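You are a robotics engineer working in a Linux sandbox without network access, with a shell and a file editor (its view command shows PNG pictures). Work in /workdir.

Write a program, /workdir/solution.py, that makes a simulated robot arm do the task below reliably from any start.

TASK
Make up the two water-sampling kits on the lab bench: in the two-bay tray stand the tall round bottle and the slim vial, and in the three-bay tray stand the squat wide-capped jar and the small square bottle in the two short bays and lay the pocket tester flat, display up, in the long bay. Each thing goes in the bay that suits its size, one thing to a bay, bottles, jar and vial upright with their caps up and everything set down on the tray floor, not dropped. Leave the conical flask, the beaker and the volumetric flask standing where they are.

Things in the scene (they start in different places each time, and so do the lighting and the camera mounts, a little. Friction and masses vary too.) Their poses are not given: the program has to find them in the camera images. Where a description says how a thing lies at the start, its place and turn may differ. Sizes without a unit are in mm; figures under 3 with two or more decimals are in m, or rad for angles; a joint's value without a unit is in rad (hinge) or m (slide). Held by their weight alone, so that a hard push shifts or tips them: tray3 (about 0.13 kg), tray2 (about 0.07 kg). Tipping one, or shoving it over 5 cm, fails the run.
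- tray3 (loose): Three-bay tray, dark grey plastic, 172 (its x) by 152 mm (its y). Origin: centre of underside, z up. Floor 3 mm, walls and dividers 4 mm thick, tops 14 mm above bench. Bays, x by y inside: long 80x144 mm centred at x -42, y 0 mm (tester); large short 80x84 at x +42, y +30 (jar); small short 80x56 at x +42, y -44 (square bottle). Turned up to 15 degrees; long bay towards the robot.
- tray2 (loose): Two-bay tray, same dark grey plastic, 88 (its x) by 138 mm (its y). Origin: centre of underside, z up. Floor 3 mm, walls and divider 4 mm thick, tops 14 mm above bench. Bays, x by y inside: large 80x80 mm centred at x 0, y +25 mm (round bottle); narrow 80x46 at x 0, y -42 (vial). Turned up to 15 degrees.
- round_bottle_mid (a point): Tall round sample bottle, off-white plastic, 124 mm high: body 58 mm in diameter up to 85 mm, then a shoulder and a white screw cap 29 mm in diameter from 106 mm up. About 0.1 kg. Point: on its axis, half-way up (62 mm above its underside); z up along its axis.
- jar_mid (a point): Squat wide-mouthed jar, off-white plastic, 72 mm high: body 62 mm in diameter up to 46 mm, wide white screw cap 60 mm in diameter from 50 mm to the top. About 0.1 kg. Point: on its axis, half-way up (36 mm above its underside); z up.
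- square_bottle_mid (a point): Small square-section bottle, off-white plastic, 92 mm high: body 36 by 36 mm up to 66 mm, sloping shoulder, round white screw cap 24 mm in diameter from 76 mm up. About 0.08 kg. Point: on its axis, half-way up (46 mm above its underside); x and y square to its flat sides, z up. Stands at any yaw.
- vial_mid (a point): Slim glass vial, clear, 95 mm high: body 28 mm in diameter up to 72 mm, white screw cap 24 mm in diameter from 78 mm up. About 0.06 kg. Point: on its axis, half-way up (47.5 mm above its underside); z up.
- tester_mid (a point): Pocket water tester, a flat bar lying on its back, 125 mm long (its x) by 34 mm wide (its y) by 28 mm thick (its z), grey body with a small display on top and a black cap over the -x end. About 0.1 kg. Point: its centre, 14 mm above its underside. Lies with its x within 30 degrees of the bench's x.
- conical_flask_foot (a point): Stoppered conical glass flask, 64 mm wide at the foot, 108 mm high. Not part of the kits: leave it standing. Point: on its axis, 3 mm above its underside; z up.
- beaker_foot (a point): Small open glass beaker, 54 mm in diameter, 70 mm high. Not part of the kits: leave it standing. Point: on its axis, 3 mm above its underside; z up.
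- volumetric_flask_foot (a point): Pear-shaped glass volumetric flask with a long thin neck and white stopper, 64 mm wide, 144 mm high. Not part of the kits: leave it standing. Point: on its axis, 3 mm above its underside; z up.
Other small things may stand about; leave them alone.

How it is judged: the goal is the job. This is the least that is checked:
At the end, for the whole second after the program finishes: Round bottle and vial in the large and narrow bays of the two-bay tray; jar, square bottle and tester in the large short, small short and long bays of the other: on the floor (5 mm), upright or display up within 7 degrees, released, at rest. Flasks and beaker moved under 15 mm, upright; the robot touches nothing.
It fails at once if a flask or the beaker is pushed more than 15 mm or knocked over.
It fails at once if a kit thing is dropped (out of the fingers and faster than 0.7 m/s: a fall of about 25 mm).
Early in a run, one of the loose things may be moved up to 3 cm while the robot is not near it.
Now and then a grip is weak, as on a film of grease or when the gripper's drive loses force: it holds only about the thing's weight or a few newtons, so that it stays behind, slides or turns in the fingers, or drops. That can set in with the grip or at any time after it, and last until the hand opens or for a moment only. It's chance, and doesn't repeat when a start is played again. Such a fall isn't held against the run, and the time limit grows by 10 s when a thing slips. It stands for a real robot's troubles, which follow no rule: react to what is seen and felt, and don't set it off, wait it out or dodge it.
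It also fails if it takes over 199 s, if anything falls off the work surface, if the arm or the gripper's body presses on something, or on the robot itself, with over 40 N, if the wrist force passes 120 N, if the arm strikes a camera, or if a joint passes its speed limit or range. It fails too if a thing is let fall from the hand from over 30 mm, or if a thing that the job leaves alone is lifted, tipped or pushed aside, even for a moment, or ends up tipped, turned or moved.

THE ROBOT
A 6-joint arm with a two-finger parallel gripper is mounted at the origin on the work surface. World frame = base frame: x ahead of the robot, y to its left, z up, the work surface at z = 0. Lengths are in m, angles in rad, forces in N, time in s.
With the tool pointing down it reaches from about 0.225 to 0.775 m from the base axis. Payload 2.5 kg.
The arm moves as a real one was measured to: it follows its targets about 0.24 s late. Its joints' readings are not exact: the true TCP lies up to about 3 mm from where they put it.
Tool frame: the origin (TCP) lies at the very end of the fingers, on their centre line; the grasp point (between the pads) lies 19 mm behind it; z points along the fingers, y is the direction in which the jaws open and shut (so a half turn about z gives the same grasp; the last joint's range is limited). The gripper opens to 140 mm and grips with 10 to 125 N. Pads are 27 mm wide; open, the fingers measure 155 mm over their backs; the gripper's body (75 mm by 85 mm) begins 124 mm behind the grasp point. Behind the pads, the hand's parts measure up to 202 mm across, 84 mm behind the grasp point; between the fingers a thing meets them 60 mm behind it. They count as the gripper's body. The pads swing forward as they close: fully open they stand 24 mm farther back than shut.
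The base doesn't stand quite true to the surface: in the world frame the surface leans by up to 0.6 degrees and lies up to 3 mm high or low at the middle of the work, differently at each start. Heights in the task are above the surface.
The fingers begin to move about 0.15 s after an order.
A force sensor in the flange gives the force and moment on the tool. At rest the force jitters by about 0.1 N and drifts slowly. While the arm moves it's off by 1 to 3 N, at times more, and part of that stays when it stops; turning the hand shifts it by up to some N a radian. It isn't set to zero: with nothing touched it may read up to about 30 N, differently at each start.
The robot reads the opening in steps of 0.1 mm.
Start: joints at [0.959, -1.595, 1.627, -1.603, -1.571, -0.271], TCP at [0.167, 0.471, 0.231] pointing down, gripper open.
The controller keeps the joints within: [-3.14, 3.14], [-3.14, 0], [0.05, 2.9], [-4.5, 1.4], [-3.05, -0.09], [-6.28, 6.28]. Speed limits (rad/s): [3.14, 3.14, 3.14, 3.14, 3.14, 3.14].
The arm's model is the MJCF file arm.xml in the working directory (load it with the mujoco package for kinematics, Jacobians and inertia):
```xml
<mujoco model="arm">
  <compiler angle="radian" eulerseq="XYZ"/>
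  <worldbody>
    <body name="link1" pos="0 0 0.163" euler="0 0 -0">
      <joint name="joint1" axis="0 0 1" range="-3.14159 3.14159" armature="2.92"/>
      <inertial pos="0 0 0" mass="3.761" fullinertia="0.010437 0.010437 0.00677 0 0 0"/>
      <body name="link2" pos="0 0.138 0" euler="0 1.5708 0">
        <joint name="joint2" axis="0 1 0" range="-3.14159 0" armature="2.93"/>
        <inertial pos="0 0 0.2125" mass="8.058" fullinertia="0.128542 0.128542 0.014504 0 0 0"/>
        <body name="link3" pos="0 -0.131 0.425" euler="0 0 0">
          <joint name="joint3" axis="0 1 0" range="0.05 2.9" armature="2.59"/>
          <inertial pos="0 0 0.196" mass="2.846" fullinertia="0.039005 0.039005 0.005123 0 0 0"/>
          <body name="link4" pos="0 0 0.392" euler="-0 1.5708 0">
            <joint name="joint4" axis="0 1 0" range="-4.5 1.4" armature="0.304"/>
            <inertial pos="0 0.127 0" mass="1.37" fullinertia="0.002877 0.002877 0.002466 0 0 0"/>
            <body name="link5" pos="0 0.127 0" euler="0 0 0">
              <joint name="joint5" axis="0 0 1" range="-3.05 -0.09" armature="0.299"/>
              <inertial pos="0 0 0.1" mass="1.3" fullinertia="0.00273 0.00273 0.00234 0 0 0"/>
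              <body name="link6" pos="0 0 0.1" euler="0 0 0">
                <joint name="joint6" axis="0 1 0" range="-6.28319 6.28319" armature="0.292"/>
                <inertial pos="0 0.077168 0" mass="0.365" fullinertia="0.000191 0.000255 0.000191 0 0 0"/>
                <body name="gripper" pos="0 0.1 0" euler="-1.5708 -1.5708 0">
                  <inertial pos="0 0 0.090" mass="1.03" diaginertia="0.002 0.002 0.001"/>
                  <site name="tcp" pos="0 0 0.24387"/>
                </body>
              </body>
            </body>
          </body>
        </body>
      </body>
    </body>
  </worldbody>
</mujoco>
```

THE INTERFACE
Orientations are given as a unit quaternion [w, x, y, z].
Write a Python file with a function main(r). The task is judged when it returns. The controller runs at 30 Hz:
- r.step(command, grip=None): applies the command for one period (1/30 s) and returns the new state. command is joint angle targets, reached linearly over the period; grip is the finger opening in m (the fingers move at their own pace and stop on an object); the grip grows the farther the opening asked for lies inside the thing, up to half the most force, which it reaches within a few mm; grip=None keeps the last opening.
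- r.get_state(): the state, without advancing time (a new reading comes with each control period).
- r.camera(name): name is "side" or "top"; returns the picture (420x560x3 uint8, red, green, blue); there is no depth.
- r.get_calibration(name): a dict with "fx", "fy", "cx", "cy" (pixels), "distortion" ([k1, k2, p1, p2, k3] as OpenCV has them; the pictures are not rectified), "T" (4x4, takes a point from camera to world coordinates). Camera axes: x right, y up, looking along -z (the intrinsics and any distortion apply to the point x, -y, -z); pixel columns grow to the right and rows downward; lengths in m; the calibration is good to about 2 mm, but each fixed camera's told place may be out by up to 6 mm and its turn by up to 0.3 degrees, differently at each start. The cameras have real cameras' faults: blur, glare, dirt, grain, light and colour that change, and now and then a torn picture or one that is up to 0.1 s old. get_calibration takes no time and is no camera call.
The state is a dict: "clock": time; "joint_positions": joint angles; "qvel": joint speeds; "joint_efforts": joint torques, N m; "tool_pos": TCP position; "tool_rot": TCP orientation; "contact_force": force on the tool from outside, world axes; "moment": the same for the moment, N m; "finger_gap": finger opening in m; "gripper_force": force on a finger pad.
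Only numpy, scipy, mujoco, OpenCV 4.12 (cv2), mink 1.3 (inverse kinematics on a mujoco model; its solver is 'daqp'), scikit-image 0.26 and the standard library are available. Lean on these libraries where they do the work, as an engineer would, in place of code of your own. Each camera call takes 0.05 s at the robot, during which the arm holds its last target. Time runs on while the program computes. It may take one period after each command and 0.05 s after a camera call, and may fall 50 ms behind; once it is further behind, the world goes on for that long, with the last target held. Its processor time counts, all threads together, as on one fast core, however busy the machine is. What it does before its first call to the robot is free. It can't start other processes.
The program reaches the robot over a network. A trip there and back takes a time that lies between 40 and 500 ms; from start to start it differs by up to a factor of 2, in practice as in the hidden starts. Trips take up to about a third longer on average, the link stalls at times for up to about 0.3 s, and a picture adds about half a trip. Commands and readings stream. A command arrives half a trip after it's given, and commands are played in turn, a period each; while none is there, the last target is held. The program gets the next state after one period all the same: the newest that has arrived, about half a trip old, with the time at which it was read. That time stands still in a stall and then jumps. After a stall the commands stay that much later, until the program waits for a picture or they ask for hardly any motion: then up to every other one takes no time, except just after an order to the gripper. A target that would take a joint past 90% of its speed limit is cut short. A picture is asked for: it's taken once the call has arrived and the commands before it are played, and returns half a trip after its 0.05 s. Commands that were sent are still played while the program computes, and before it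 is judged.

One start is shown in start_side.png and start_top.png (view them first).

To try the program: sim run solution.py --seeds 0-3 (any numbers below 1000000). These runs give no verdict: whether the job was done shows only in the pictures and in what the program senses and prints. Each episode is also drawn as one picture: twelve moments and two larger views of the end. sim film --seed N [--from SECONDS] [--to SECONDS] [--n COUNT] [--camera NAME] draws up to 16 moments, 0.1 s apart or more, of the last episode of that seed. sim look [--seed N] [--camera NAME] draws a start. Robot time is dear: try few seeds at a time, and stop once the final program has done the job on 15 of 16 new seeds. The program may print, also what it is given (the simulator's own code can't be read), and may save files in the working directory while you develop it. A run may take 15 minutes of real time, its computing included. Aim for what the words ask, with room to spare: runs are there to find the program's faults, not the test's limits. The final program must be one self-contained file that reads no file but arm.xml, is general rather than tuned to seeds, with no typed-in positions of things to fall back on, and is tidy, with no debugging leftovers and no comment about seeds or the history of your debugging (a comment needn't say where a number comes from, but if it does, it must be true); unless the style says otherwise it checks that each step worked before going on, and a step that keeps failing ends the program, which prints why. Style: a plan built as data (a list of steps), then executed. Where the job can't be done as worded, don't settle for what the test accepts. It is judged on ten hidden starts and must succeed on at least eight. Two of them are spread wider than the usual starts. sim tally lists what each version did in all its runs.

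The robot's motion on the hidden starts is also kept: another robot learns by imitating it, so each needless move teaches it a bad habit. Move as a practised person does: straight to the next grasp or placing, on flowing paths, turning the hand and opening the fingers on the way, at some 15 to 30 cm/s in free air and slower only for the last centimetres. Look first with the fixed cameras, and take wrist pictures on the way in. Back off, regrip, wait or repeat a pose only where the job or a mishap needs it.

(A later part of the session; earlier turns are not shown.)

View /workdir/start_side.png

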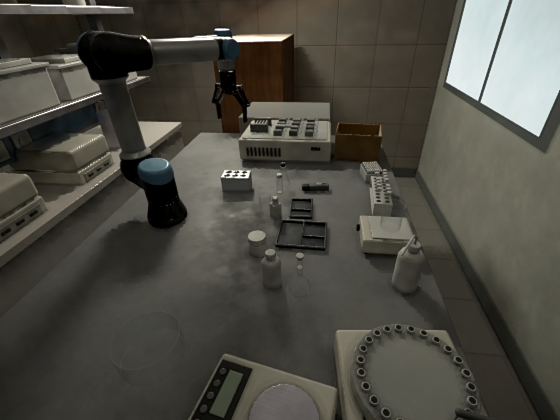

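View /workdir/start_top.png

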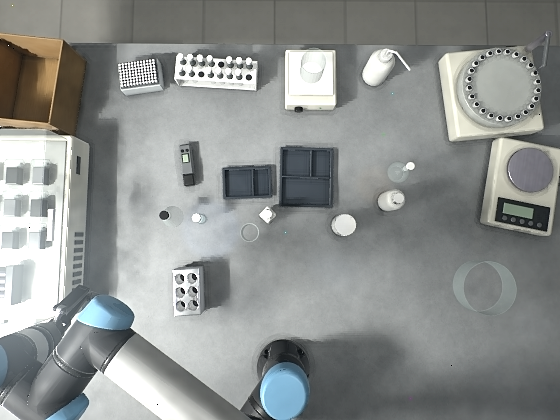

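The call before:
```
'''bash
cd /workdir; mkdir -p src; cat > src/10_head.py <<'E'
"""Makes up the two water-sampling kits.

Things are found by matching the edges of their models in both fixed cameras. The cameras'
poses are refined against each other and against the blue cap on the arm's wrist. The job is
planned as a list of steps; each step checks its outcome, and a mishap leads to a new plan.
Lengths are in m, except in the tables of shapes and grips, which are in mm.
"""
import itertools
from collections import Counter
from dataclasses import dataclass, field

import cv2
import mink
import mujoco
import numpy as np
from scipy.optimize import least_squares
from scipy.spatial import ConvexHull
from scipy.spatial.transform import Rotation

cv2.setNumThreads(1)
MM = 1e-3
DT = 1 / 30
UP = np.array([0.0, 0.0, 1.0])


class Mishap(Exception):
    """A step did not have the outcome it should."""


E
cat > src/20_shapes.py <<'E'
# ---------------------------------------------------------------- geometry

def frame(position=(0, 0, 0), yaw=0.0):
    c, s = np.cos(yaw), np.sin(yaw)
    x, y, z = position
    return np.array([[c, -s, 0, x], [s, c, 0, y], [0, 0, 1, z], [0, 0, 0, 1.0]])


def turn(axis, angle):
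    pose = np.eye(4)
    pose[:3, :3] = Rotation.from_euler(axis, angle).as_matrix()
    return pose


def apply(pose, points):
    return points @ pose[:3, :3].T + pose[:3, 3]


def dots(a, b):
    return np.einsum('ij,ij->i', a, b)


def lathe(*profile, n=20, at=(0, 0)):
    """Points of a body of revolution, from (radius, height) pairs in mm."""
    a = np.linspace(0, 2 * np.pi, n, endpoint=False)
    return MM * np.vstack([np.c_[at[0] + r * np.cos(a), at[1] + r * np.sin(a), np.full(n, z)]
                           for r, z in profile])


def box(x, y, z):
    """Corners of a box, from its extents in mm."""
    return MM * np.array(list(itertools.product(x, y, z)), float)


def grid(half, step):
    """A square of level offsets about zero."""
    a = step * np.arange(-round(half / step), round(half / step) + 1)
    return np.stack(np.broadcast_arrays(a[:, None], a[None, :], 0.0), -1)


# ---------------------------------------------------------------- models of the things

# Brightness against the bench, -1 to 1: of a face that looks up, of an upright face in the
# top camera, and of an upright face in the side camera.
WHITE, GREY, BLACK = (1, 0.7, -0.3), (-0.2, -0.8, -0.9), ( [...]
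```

```text
seed 0 t=5.69
  three-bay tray    1.11 (next 0.39) at 0.677 0.167  -14 t=0.57 | 0 0.72   0.0   0.2 | 1 0.66   0.4  -0.0
  two-bay tray      1.15 (next 0.67) at 0.625 -0.180    7 t=0.40 | 0 0.81   0.1  -0.1 | 1 0.74  -0.1  -0.3
  tester            0.41 (next 0.22) at 0.555 0.436   -2 t=1.64 | 0 0.52   0.0   0.0 | 1 0.33   0.2  -0.2
  jar               1.06 (next 0.46) at 0.491 -0.070    0 t=0.28 | 0 0.80  -0.0   0.0 | 1 0.60   0.0   0.2
  round bottle      0.81 (next 0.47) at 0.554 0.023    0 t=0.26 | 0 0.59  -0.1  -0.2 | 1 0.49  -0.6   0.3
  conical flask     1.29 (next 0.49) at 0.419 0.001    0 t=0.25 | 0 0.83  -0.0  -0.1 | 1 0.68  -0.1   0.1
  square bottle     0.48 (next 0.44) at 0.465 0.382   75 t=0.87 | 0 0.49  -0.0  -0.1 | 1 0.42  -0.3  -0.0
  vial              0.83 (next 0.22) at 0.541 0.186    0 t=0.22 | 0 0.72   0.0  -0.0 | 1 0.29  -0.5  -0.2
  volumetric flask  1.21 (next 0.42) at 0.545 -0.401    0 t=0.25 | 0 0.69  -0.1   0.1 | 1 0.65   0.1   0.2
  beaker            0.79 (next 0.41) at 0.444 -0.317    0 t=0.23 | 0 0.47   0.2   0.2 | 1 0.47   0.3  -0.3
seed 1 t=5.93
  three-bay tray    1.02 (next 0.52) at 0.561 -0.178   13 t=0.70 | 0 0.68   0.0   0.1 | 1 0.80   0.1   0.0
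  two-bay tray      1.02 (next 0.51) at 0.558 0.026   -3 t=0.47 | 0 0.58   0.1   0.2 | 1 0.77   0.1  -0.1
  tester            0.67 (next 0.16) at 0.657 0.263   69 t=1.63 | 0 0.51  -0.0   0.2 | 1 0.41   0.4   0.1
  jar               1.05 (next 0.18) at 0.398 -0.172    0 t=0.27 | 0 0.77   0.0  -0.1 | 1 0.57  -0.2  -0.2
  round bottle      0.63 (next 0.25) at 0.553 0.391    0 t=0.30 | 0 0.54  -0.1  -0.1 | 1 0.41  -0.2   0.4
  conical flask     1.34 (next 0.64) at 0.454 -0.064    0 t=0.27 | 0 0.83  -0.0  -0.0 | 1 0.74  -0.0   0.1
  square bottle     0.52 (next 0.26) at 0.403 -0.264   19 t=0.92 | 0 0.57   0.0  -0.1 | 1 0.53  -0.2  -0.1
  vial              0.92 (next 0.26) at 0.489 0.262    0 t=0.27 | 0 0.68   0.0  -0.0 | 1 0.46  -0.1  -0.1
  volumetric flask  0.77 (next 0.42) at 0.548 -0.371    0 t=0.30 | 0 0.66  -0.1   0.0 | 1 0.61  -0.0   0.2
  beaker            0.70 (next 0.35) at 0.439 0.091    0 t=0.24 | 0 0.55   0.1  -0.0 | 1 0.31  -0.0  -0.6
seed 2 t=6.08
  three-bay tray    0.88 (next 0.29) at 0.590 0.044  -12 t=0.55 | 0 0.66   0.1   0.1 | 1 0.60   1.2  -0.3
  two-bay tray      0.75 (next 0.57) at 0.618 -0.158  -12 t=0.51 | 0 0.71  -0.1   0.1 | 1 0.44   0.5   1.2
  tester            0.62 (next 0.33) at 0.540 -0.386   24 t=1.82 | 0 0.50   0.1   0.1 | 1 0.55   0.1  -0.1
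  jar               1.22 (next 0.46) at 0.565 0.220    0 t=0.25 | 0 0.78   0.0  -0.1 | 1 0.66  -0.3  -0.1
  round bottle      0.75 (next 0.58) at 0.570 -0.283    0 t=0.26 | 0 0.68  -0.1  -0.2 | 1 0.47  -0.6   0.2
  conical flask     1.43 (next 0.60) at 0.436 -0.052    0 t=0.32 | 0 0.80  -0.0   0.0 | 1 0.76   0.0   0.1
  square bottle     0.67 (next 0.60) at 0.462 0.253  -15 t=0.77 | 0 0.52  -0.0  -0.0 | 1 0.47  -0.1   0.2
  vial              1.35 (next 0.25) at 0.349 -0.247    0 t=0.22 | 0 0.77   0.0   0.0 | 1 0.66   0.1  -0.0
  volumetric flask  0.61 (next 0.43) at 0.564 0.393    0 t=0.38 | 0 0.54   0.0  -0.0 | 1 0.32  -0.1  -0.3
  beaker            0.44 (next 0.17) at 0.419 0.089    0 t=0.30 | 0 0.41   0.0   0.0 | 1 0.18   0.4  -0.4
seed 3 t=5.71
  three-bay tray    1.06 (next 0.51) at 0.496 -0.167    3 t=0.49 | 0 0.73   0.1  -0.2 | 1 0.67  -0.2  -0.4
  two-bay tray      1.04 (next 0.53) at 0.662 0.086  -10 t=0.39 | 0 0.78   0.0   0.1 | 1 0.60   0.3  -0.1
  tester            0.30 (next 0.30) at 0.501 0.369   90 t=1.65 | 0 0.54   0.0  -0.0
  jar               1.13 (next 0.00) at 0.390 0.228    0 t=0.25 | 0 0.78  -0.0   0.0 | 1 0.66   0.0   0.2
  round bottle      0.51 (next 0.26) at 0.523 0.192    0 t=0.27 | 0 0.43  -0.1  -0.2 | 1 0.42  -0.3   0.2
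  conical flask     1.49 (next 0.20) at 0.301 -0.210    0 t=0.26 | 0 0.82  -0.1   0.2 | 1 0.78   0.2   0.4
  square bottle     0.57 (next 0.57) at 0.562 0.094   41 t=0.95 | 0 0.61  -0.0  -0.1 | 1 0.42  -0.4   0.0
  vial              1.30 (next 0.00) at 0.377 -0.350    0 t=0.26 | 0 0.77   0.1   0.0 | 1 0.71   0.0  -0.1
  volumetric flask  0.70 (next 0.50) at 0.536 -0.344    0 t=0.38 | 0 0.63  -0.1  -0.1 | 1 0.59  -0.1   0.1
  beaker            0.69 (next 0.48) at 0.438 -0.035    0 t=0.26 | 0 0.45   0.1   0.1 | 1 0.43   0.2  -0.2
seed 4 t=6.19
  three-bay tray    1.04 (next 0.39) at 0.699 0.153  -12 t=0.57 | 0 0.76   0.0  -0.1 | 1 0.66  -0.2  -0.0
  two-bay tray      0.94 (next 0.65) at 0.619 -0.027  -10 t=0.54 | 0 0.81  -0.0   0.1 | 1 0.55   1.1   0.1
  tester            0.34 (next 0.19) at 0.517 -0.245  339 t=1.83 | 0 0.49   0.0   0.1 | 1 0.25   0.3  -0.2
  jar               1.12 (next 0.34) at 0.404 -0.135    0 t=0.26 | 0 0.82  -0.0  -0.0 | 1 0.62  -0.1   0.0
  round bottle      0.76 (next 0.36) at 0.529 -0.350    0 t=0.26 | 0 0.68  -0.1   0.0 | 1 0.49   0.1   0.2
  conical flask     1.28 (next 0.36) at 0.428 0.197    0 t=0.33 | 0 0.82  -0.0  -0.0 | 1 0.69  -0.0   0.2
  square bottle     0.71 (next 0.35) at 0.459 -0.049   41 t=0.80 | 0 0.55   0.0   0.0 | 1 0.41   0.1  -0.1
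  vial              1.02 (next 0.36) at 0.481 -0.151    0 t=0.22 | 0 0.80   0.1   0.0 | 1 0.55   0.0  -0.3
  volumetric flask  0.62 (next 0.21) at 0.577 0.373    0 t=0.31 | 0 0.57   0.0  -0.0 | 1 0.36  -0.1  -0.0
  beaker            0.60 (next 0.20) at 0.424 0.289    0 t=0.32 | 0 0.62   0.0   0.0 | 1 0.25   0.0  -1.8
seed 5 t=5.64
  three-bay tray    1.06 (next 0.68) at 0.531 -0.164   -6 t=0.53 | 0 0.69   0.0   0.3 | 1 0.74   0.5   0.0
  two-bay tray      1.13 (next 0.64) at 0.600 0.185  -12 t=0.40 | 0 0.56   0.1  -0.7 | 1 0.76  -0.6  -0.5
  tester            0.44 (next 0.25) at 0.607 -0.365  272 t=1.65 | 0 0.47  -0.2   0.3 | 1 0.43   0.3   0.2
  jar               1.03 (next 0.00) at 0.457 0.058    0 t=0.28 | 0 0.80   0.0  -0.0 | 1 0.54  -0.0  -0.1
  round bottle      0.47 (next 0.31) at 0.374 0.246    0 t=0.26 | 0 0.43  -0.1  -0.2 | 1 0.40  -0.3   0.1
  conical flask     0.94 (next 0.42) at 0.455 0.327    0 t=0.26 | 0 0.83  -0.0  -0.0 | 1 0.37  -0.1   0.3
  square bottle     0.57 (next 0.39) at 0.519 -0.021   -7 t=0.84 | 0 0.44  -0.1  -0.1 | 1 0.33  -0.2   0.2
  vial              1.10 (next 0.42) at 0.439 -0.297    0 t=0.29 | 0 0.69   0.0  -0.0 | 1 0.31  -0.0  -0.2
  volumetric flask  0.26 (next 0.29) at 0.453 -0.353    0 t=0.36 | 1 0.36   0.0   0.0
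  beaker            0.59 (next 0.40) at 0.394 -0.355    0 t=0.22 | 0 0.61  -0.0  -0.0 | 1 0.28  -0.1   0.1
seed 6 t=6.10
  three-bay tray    1.10 (next 0.34) at 0.668 0.109   -3 t=0.58 | 0 0.74   0.1  -0.2 | 1 0.74  -0.2  -0.1
  two-bay tray      1.12 (next 0.71) at 0.670 -0.085   -6 t=0.53 | 0 0.74   0.0   0.0 | 1 0.78   0.0  -0.0
  tester            0.58 (next 0.25) at 0.563 0.304   11 t=1.79 | 0 0.47  -0.1   0.1 | 1 0.45   0.2   0.3
  jar               1.34 (next 0.00) at 0.441 -0.038    0 t=0.24 | 0 0.89  -0.0   0.1 | 1 0.70   0.2   0.1
  round bottle      0.49 (next 0.46) at 0.363 0.239    0 t=0.26 | 0 0.40   0.0   0.1 | 1 0.40   0.1   0.0
  conical flask     1.09 (next 0.48) at 0.470 0.059    0 t=0.25 | 0 0.80  -0.0   0.0 | 1 0.63   0.1   0.1
  square bottle     0.44 (next 0.53) at 0.428 0.171   56 t=0.83 | 0 0.66   0.0  -0.0
  vial              1.23 (next 0.36) at 0.389 -0.305    0 t=0.24 | 0 0.71   0.1  -0.1 | 1 0.69  -0.1  -0.2
  volumetric flask  0.95 (next 0.35) at 0.606 -0.341    0 t=0.32 | 0 0.60  -0.1  -0.0 | 1 0.51  -0.1   0.2
  beaker            0.57 (next 0.27) at 0.456 -0.226    0 t=0.30 | 0 0.38   0.1  -0.1 | 1 0.38  -0.1  -0.1
seed 7 t=5.53
  three-bay tray    1.01 (next 0.60) at 0.524 -0.193   -8 t=0.52 | 0 0.77   0.1   0.2 | 1 0.57   0.5  -0.2
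  two-bay tray      1.31 (next 0.52) at 0.653 0.182    9 t=0.39 | 0 0.79   0.1   0.0 | 1 0.82   0.0  -0.3
  tester            0.63 (next 0.19) at 0.537 -0.420  171 t=1.76 | 0 0.46   0.0  -0.2 | 1 0.58  -0.1  -0.0
  jar               0.87 (next 0.35) at 0.500 -0.348    0 t=0.26 | 0 0.70  -0.2  -0.1 | 1 0.62  -0.1   0.3
  round bottle      0.74 (next 0.43) at 0.344 0.259    0 t=0.26 | 0 0.46  -0.1  -0.1 | 1 0.62  -0.0   0.1
  conical flask     0.90 (next 0.45) at 0.438 0.331    0 t=0.25 | 0 0.83  -0.0   0.0 | 1 0.37   0.0   0.9
  square bottle     0.66 (next 0.48) at 0.438 -0.000   34 t=0.81 | 0 0.58  -0.1  -0.0 | 1 0.40  -0.1   0.3
  vial              1.22 (next 0.00) at 0.410 -0.298    0 t=0.21 | 0 0.79   0.0  -0.0 | 1 0.65  -0.0  -0.0
  volumetric flask  0.74 (next 0.36) at 0.596 0.354    0 t=0.27 | 0 0.56  -0.0  -0.1 | 1 0.41  -0.2   0.0
  beaker            0.50 (next 0.37) at 0.493 -0.054    0 t=0.23 | 0 0.45   0.2   0.2 | 1 0.37   0.4  -0.9
seed 8 t=5.30
  three-bay tray    1.18 (next 0.53) at 0.687 0.190    8 t=0.49 | 0 0.78  -0.1  -0.1 | 1 0.75  -0.1   0.2
  two-bay tray      0.99 (next 0.71) at 0.529 -0.088   -4 t=0.39 | 0 0.79   0.0   0.2 | 1 0.61   0.7  -0.1
  tester            0.65 (next 0.15) at 0.617 -0.355  234 t=1.57 | 0 0.52  -0.0   0.2 | 1 0.45   0.2   0.1
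  jar               1.12 (next 0.00) at 0.428 -0.323    0 t=0.26 | 0 0.73   0.0  -0.1 | 1 0.74  -0.1  -0.0
  round bottle      0.75 (next 0.44) at 0.354 0.321    0 t=0.30 | 0 0.50  -0.0   0.0 | 1 0.57  -0.0   0.1
  conical flask     1.17 (next 0.46) at 0.440 0.189    0 t=0.25 | 0 0.82  -0.0   0.0 | 1 0.67   0.0   0.2
  square bottle     0.78 (next 0.43) at 0.355 -0.249   71 t=0.71 | 0 0.58   0.0  -0.0 | 1 0.49  -0.0  -0.0
  vial              0.99 (next 0.46) at 0.516 0.175    0 t=0.23 | 0 0.73   0.0  -0.1 | 1 0.49  -0.3  -0.3
  volumetric flask  0.64 (next 0.50) at 0.545 0.373    0 t=0.28 | 0 0.57  -0.0  -0.0 | 1 0.40  -0.1  -0.0
  beaker            0.41 (next 0.28) at 0.422 -0.084    0 t=0.25 | 0 0.32   0.2  -0.1 | 1 0.35  -0.1  -0.5
seed 9 t=5.95
  three-bay tray    0.89 (next 0.44) at 0.548 -0.112    8 t=0.50 | 0 0.64   0.0  -0.1 | 1 0.68  -2.1  -0.1
  two-bay tray      0.87 (next 0.56) at 0.529 0.073   12 t=0.40 | 0 0.58   0.0  -0.1 | 1 0.66  -2.0  -0.1
  tester            0.53 (next 0.05) at 0.498 -0.371  161 t=1.68 | 0 0.40  -0.2   0.1 | 1 0.54   0.0   0.1
  jar               0.77 (next 0.20) at 0.404 -0.151    0 t=0.37 | 0 0.47  -0.1  -0.1 | 1 0.65  -0.0   0.1
  round bottle      0.44 (next 0.17) at 0.375 -0.340    0 t=0.37 | 0 0.41   0.3   0.3 | 1 0.59   0.2  -0.1
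  conical flask     0.98 (next 0.42) at 0.491 0.306    0 t=0.30 | 0 0.73  -0.0  -0.0 | 1 0.48  -0.2   0.8
  square bottle     0.42 (next 0.18) at 0.404 -0.259   19 t=0.84 | 0 0.38   0.0   0.2 | 1 0.51   0.1   0.0
  vial              0.47 (next 0.27) at 0.415 0.303    0 t=0.26 | 1 0.51  -0.0  -0.0
  volumetric flask  0.25 (next 0.22) at 0.551 0.373    0 t=0.31 | 1 0.39  -0.0  -0.0
  beaker            0.15 (next 0.32) at 0.260 0.268    0 t=0.26 | 0 0.29   0.2   0.1 | 1 0.21   0.5  -2.1
seed 10 t=5.68
  three-bay tray    1.04 (next 0.42) at 0.628 0.079  -10 t=0.54 | 0 0.74   0.0   0.1 | 1 0.63   1.0   0.0
  two-bay tray      1.12 (next 0.63) at 0.673 -0.126   10 t=0.48 | 0 0.78   0.1   0.1 | 1 0.73   0.2  -0.1
  tester            0.39 (next 0.33) at 0.515 -0.265  204 t=1.60 | 0 0.46   0.1  -0.0 | 1 0.36  -0.0  -0.3
  jar               1.16 (next 0.48) at 0.468 0.104    0 t=0.27 | 0 0.81  -0.0  -0.0 | 1 0.65  -0.1  -0.0
  round bottle      0.74 (next 0.38) at 0.543 -0.099    0 t=0.31 | 0 0.56  -0.1  -0.2 | 1 0.57  -0.3   0.2
  conical flask     1.32 (next 0.29) at 0.414 -0.059    0 t=0.25 | 0 0.81   0.0  -0.0 | 1 0.80   0.0  -0.0
  square bottle     0.50 (next 0.19) at 0.544 -0.343    7 t=0.80 | 0 0.59  -0.1   0.0 | 1 0.53   0.0   0.3
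  vial              0.81 (next 0.00) at 0.454 0.012    0 t=0.28 | 0 0.81   0.0  -0.0 | 1 0.42  -0.2  -0.3
  volumetric flask  0.59 (next 0.33) at 0.533 0.354    0 t=0.33 | 0 0.45  -0.0  -0.1 | 1 0.36  -0.2   0.2
  beaker            0.69 (next 0.25) at 0.480 0.286    0 t=0.23 | 0 0.62   0.0  -0.0 | 1 0.29   0.0  -0.4
seed 11 t=6.02
  three-bay tray    1.27 (next 0.43) at 0.672 0.168  -13 t=0.51 | 0 0.83   0.0   0.0 | 1 0.74   0.0  -0.1
  two-bay tray      1.21 (next 0.79) at 0.612 -0.075  -11 t=0.38 | 0 0.81   0.1   0.1 | 1 0.68   0.7  -0.2
  tester            0.29 (next 0.05) at 0.489 0.449  118 t=1.66 | 0 0.45   0.0  -0.0 | 1 0.23  -0.1  -0.1
  jar               0.86 (next 0.00) at 0.440 -0.407    0 t=0.29 | 0 0.56  -0.0  -0.0 | 1 0.64  -0.0   0.0
  round bottle      0.57 (next 0.22) at 0.401 -0.282    0 t=0.38 | 0 0.26   0.2  -0.3 | 1 0.51  -0.1  -0.1
  conical flask     1.40 (next 0.51) at 0.449 -0.044    0 t=0.35 | 0 0.76  -0.1  -0.0 | 1 0.73  -0.1   0.4
  square bottle     0.13 (next 0.30) at 0.544 0.281    0 t=0.98 | 1 0.45   0.0  -0.0
  vial              0.52 (next 0.25) at 0.494 0.068    0 t=0.23 | 1 0.58   0.0  -0.0
  volumetric flask  0.68 (next 0.20) at 0.537 -0.365    0 t=0.33 | 1 0.61   0.0   0.0
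  beaker            0.32 (next 0.17) at 0.437 0.315    0 t=0.22 | 1 0.45   0.0  -0.0
seed 12 t=5.44
  three-bay tray    1.09 (next 0.52) at 0.611 -0.228   -9 t=0.54 | 0 0.73   0.2   0.1 | 1 0.74   0.1  -0.7
  two-bay tray      0.72 (next 0.64) at 0.542 0.062  -11 t=0.41 | 0 0.68   0.1  -0.1 | 1 0.45  -2.0  -0.6
  tester            0.61 (next 0.09) at 0.490 -0.471  178 t=1.59 | 0 0.49  -0.3   0.2 | 1 0.59   0.1   0.2
  jar               1.05 (next 0.35) at 0.377 -0.405    0 t=0.27 | 0 0.71  -0.0  -0.1 | 1 0.63  -0.1  -0.0
  round bottle      0.48 (next 0.33) at 0.513 -0.080    0 t=0.27 | 0 0.50  -0.0  -0.2 | 1 0.46  -0.3  -0.0
  conical flask     1.17 (next 0.42) at 0.443 0.286    0 t=0.25 | 0 0.81  -0.0  -0.0 | 1 0.59  -0.1   0.6
  square bottle     0.63 (next 0.37) at 0.553 0.196   38 t=0.78 | 0 0.43  -0.0  -0.0 | 1 0.41  -0.0   0.1
  vial              1.11 (next 0.00) at 0.425 0.062    0 t=0.28 | 0 0.81   0.0   0.1 | 1 0.52   0.2  -0.0
  volumetric flask  0.51 (next 0.39) at 0.531 0.411    0 t=0.26 | 0 0.43  -0.0   0.1 | 1 0.33   0.2   0.3
  beaker            0.43 (next 0.26) at 0.364 0.137    0 t=0.24 | 0 0.52  -0.0   0.0
seed 13 t=6.15
  three-bay tray    1.05 (next 0.58) at 0.609 -0.231   -7 t=0.50 | 0 0.70   0.1   0.5 | 1 0.72   0.4  -0.1
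  two-bay tray      1.18 (next 0.69) at 0.616 0.245  -15 t=0.39 | 0 0.60  -0.1  -0.4 | 1 0.85  -0.3   0.1
  tester            0.73 (next 0.32) at 0.502 0.386   73 t=1.80 | 0 0.58   0.0   0.1 | 1 0.48   0.4  -0.0
  jar               0.94 (next 0.40) at 0.383 0.371    0 t=0.38 | 0 0.75  -0.0  -0.0 | 1 0.53  -0.1  -0.0
  round bottle      0.96 (next 0.45) at 0.430 -0.171    0 t=0.36 | 0 0.65   0.0  -0.1 | 1 0.54  -0.2  -0.1
  conical flask     1.32 (next 0.48) at 0.434 -0.313    0 t=0.36 | 0 0.82   0.0   0.0 | 1 0.75   0.0   0.0
  square bottle     0.79 (next 0.30) at 0.568 -0.085   49 t=0.98 | 0 0.58  -0.1  -0.1 | 1 0.43  -0.3   0.2
  vial              0.82 (next 0.60) at 0.433 0.309    0 t=0.25 | 0 0.68   0.0   0.0 | 1 0.44   0.1  -0.1
  volumetric flask  0.69 (next 0.41) at 0.545 -0.370    0 t=0.28 | 0 0.63  -0.1  -0.0 | 1 0.59  -0.1   0.2
  beaker            0.59 (next 0.30) at 0.443 0.073    0 t=0.26 | 0 0.38   0.1  -0.0 | 1 0.35   0.0  -0.3
seed 14 t=5.46
  three-bay tray    0.95 (next 0.62) at 0.620 -0.239   10 t=0.56 | 0 0.69   0.2  -0.2 | 1 0.64  -0.9  -0.5
  two-bay tray      0.99 (next 0.73) at 0.538 0.015    6 t=0.43 | 0 0.71  -0.1  -0.1 | 1 0.72  -0.2   0.7
  tester            0.57 (next 0.05) at 0.499 0.330  328 t=1.60 | 0 0.44   0.1   0.2 | 1 0.38   0.8  -0.4
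  jar               1.07 (next 0.25) at 0.355 -0.388    0 t=0.26 | 0 0.73  -0.1   0.0 | 1 0.63   0.0   0.1
  round bottle      0.69 (next 0.44) at 0.471 -0.247    0 t=0.27 | 0 0.61   0.1  -0.1 | 1 0.48  -0.1  -0.2
  conical flask     0.92 (next 0.43) at 0.414 0.295    0 t=0.25 | 0 0.80  -0.0   0.0 | 1 0.47   0.1   0.6
  square bottle     0.72 (next 0.42) at 0.426 0.165   19 t=0.76 | 0 0.58   0.0   0.0 | 1 0.42   0.1  -0.0
  vial              0.92 (next 0.46) at 0.448 -0.167    0 t=0.24 | 0 0.73   0.0   0.0 | 1 0.32   0.2  -0.0
  volumetric flask  0.90 (next 0.33) at 0.523 -0.386    0 t=0.25 | 0 0.67  -0.1   0.1 | 1 0.57   0.2   0.1
  beaker            0.62 (next 0.40) at 0.508 0.205    0 t=0.23 | 0 0.59   0.0   0.0 | 1 0.26   0.2  -0.1
seed 15 t=5.96
  three-bay tray    1.01 (next 0.62) at 0.618 0.182  -13 t=0.49 | 0 0.50  -0.2  -1.2 | 1 0.78  -0.2   0.2
  two-bay tray      1.06 (next 0.71) at 0.595 -0.203   -5 t=0.39 | 0 0.64   0.2  -0.1 | 1 0.76  -0.0  -0.2
  tester            0.57 (next 0.19) at 0.509 -0.396  191 t=1.73 | 0 0.50  -0.3   0.1 | 1 0.51   0.1   0.3
  jar               1.22 (next 0.45) at 0.427 -0.120    0 t=0.29 | 0 0.88   0.0   0.0 | 1 0.62   0.0  -0.0
  round bottle      0.71 (next 0.39) at 0.440 0.017    0 t=0.31 | 0 0.54   0.0   0.0 | 1 0.48   0.1  -0.0
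  conical flask     1.06 (next 0.44) at 0.489 0.313    0 t=0.33 | 0 0.82  -0.0   0.0 | 1 0.45   0.3   0.1
  square bottle     0.66 (next 0.60) at 0.506 0.073    7 t=0.84 | 0 0.60   0.0  -0.0 | 1 0.38   0.0  -0.1
  vial              1.30 (next 0.44) at 0.411 -0.351    0 t=0.28 | 0 0.77   0.0   0.0 | 1 0.67   0.0   0.0
  volumetric flask  0.63 (next 0.34) at 0.593 0.398    0 t=0.27 | 0 0.56   0.0   0.0 | 1 0.28   0.3  -0.4
  beaker            0.48 (next 0.31) at 0.399 0.102    0 t=0.31 | 0 0.46   0.0  -0.0
seed 16 t=6.11
  three-bay tray    1.02 (next 0.61) at 0.638 -0.259   -5 t=0.54 | 0 0.70   0.2   0.1 | 1 0.68   0.2  -0.6
  two-bay tray      1.02 (next 0.61) at 0.578 0.135   10 t=0.41 | 0 0.59  -0.2  -0.2 | 1 0.73  -1.4   0.4
  tester            0.60 (next 0.18) at 0.494 0.433  343 t=1.87 | 0 0.51  -0.0   0.1 | 1 0.42   0.4   0.1
  jar               1.05 (next 0.00) at 0.370 0.232    0 t=0.26 | 0 0.81  -0.0   0.0
  round bottle      0.47 (next 0.23) at 0.399 0.138    0 t=0.30 | 0 0.49   0.0   0.0 | 1 0.27   0.1  -0.3
  conical flask     1.12 (next 0.83) at 0.323 0.087    0 t=0.28 | 0 0.83  -0.0  -0.0 | 1 0.67  -0.0   0.2
  square bottle     0.72 (next 0.33) at 0.519 -0.081   30 t=0.79 | 0 0.53   0.0  -0.2 | 1 0.46  -0.3  -0.1
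  vial              1.01 (next 0.50) at 0.441 -0.023    0 t=0.27 | 0 0.80   0.1  -0.0 | 1 0.58  -0.1  -0.3
  volumetric flask  0.49 (next 0.43) at 0.582 -0.393    0 t=0.32 | 0 0.57  -0.1   0.1 | 1 0.59   0.1   0.2
  beaker            0.66 (next 0.44) at 0.484 -0.311    0 t=0.32 | 0 0.40   0.0   0.1 | 1 0.39   0.1  -0.0
seed 17 t=5.90
  three-bay tray    1.09 (next 0.46) at 0.563 0.041   -4 t=0.60 | 0 0.75   0.1  -0.1 | 1 0.68  -0.1  -0.2
  two-bay tray      0.98 (next 0.58) at 0.518 -0.153    3 t=0.46 | 0 0.80   0.1   0.1 | 1 0.64   0.3  -0.1
  tester            0.80 (next 0.21) at 0.617 -0.340  281 t=1.75 | 0 0.56  -0.1   0.0 | 1 0.56   0.0   0.1
  jar               0.83 (next 0.20) at 0.444 0.332    0 t=0.28 | 0 0.65   0.0   0.0 | 1 0.51   0.0  -0.1
  round bottle      0.54 (next 0.22) at 0.409 0.221    0 t=0.27 | 0 0.42  -0.1  -0.1 | 1 0.53  -0.1   0.1
  conical flask     1.25 (next 0.58) at 0.397 -0.005    0 t=0.28 | 0 0.84  -0.0   0.0 | 1 0.71   0.1   0.2
  square bottle     0.70 (next 0.37) at 0.416 -0.334   56 t=0.76 | 0 0.61  -0.1   0.1 | 1 0.47   0.1   0.2
  vial              1.18 (next 0.43) at 0.408 -0.180    0 t=0.23 | 0 0.76   0.0  -0.1 | 1 0.67  -0.1  -0.1
  volumetric flask  0.63 (next 0.36) at 0.546 0.401    0 t=0.29 | 0 0.55   0.0  -0.0 | 1 0.33  -0.1  -0.0
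  beaker            0.46 (next 0.39) at 0.409 -0.096    0 t=0.26 | 0 0.58  -0.0   0.0 | 1 0.18   0.1   0.3
seed 18 t=6.45
  three-bay tray    1.07 (next 0.67) at 0.654 -0.236  -12 t=0.69 | 0 0.63   0.1   0.3 | 1 0.76   0.2  -0.1
  two-bay tray      0.99 (next 0.67) at 0.665 0.052    2 t=0.59 | 0 0.60   0.0  -0.1 | 1 0.71  -0.1  -0.1
  tester            0.30 (next 0.08) at 0.532 0.224   39 t=1.81 | 0 0.24   0.3   0.5 | 1 0.24   1.1  -0.8
  jar               0.81 (next 0.13) at 0.438 -0.251    0 t=0.27 | 0 0.43  -0.3  -1.6 | 1 0.61  -0.2   0.2
  round bottle      0.37 (next 0.20) at 0.552 0.293    0 t=0.26 | 1 0.45  -0.0   0.0
  conical flask     1.33 (next 0.55) at 0.432 -0.008    0 t=0.25 | 0 0.75  -0.1  -0.1 | 1 0.70  -1.4   0.2
  square bottle     0.20 (next 0.08) at 0.446 0.351   56 t=0.94 | 1 0.42  -0.0   0.0
  vial              0.55 (next 0.30) at 0.481 -0.145    0 t=0.31 | 1 0.61  -0.0   0.0
  volumetric flask  0.47 (next 0.12) at 0.553 -0.375    0 t=0.28 | 1 0.56  -0.0   0.0
  beaker            0.18 (next 0.53) at 0.694 -0.133    0 t=0.24 | 0 0.28   0.3   0.4 | 1 0.27   2.9  -0.7
seed 19 t=6.21
  three-bay tray    0.97 (next 0.52) at 0.605 -0.076  -12 t=0.58 | 0 0.72   0.1   0.1 | 1 0.57   1.6  -0.2
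  two-bay tray      1.15 (next 0.51) at 0.657 0.248    2 t=0.45 | 0 0.74   0.0   0.0 | 1 0.73   0.1  -0.2
  tester            0.69 (next 0.22) at 0.570 0.368   15 t=1.95 | 0 0.52   0.0   0.1 | 1 0.44   0.3  -0.0
  jar               1.26 (next 0.44) at 0.454 -0.051    0 t=0.26 | 0 0.90  -0.0   0.0 | 1 0.69  -0.0   0.1
  round bottle      0.80 (next 0.42) at 0.464 0.093    0 t=0.31 | 0 0.52  -0.0  -0.1 | 1 0.52  -0.1   0.0
  conical flask     1.37 (next 0.45) at 0.344 -0.022    0 t=0.33 | 0 0.84  -0.1   0.0 | 1 0.63  -0.0   0.4
  square bottle     0.83 (next 0.32) at 0.518 -0.371   60 t=0.92 | 0 0.65  -0.0  -0.1 | 1 0.53  -0.1   0.1
  vial              0.93 (next 0.51) at 0.392 0.273    0 t=0.26 | 0 0.71   0.0  -0.0 | 1 0.48  -0.0  -0.2
  volumetric flask  0.99 (next 0.39) at 0.587 -0.322    0 t=0.31 | 0 0.70  -0.1  -0.0 | 1 0.64  -0.1   0.1
  beaker            0.55 (next 0.46) at 0.496 -0.208    0 t=0.24 | 0 0.54   0.1  -0.0 | 1 0.27  -0.1  -1.3
```

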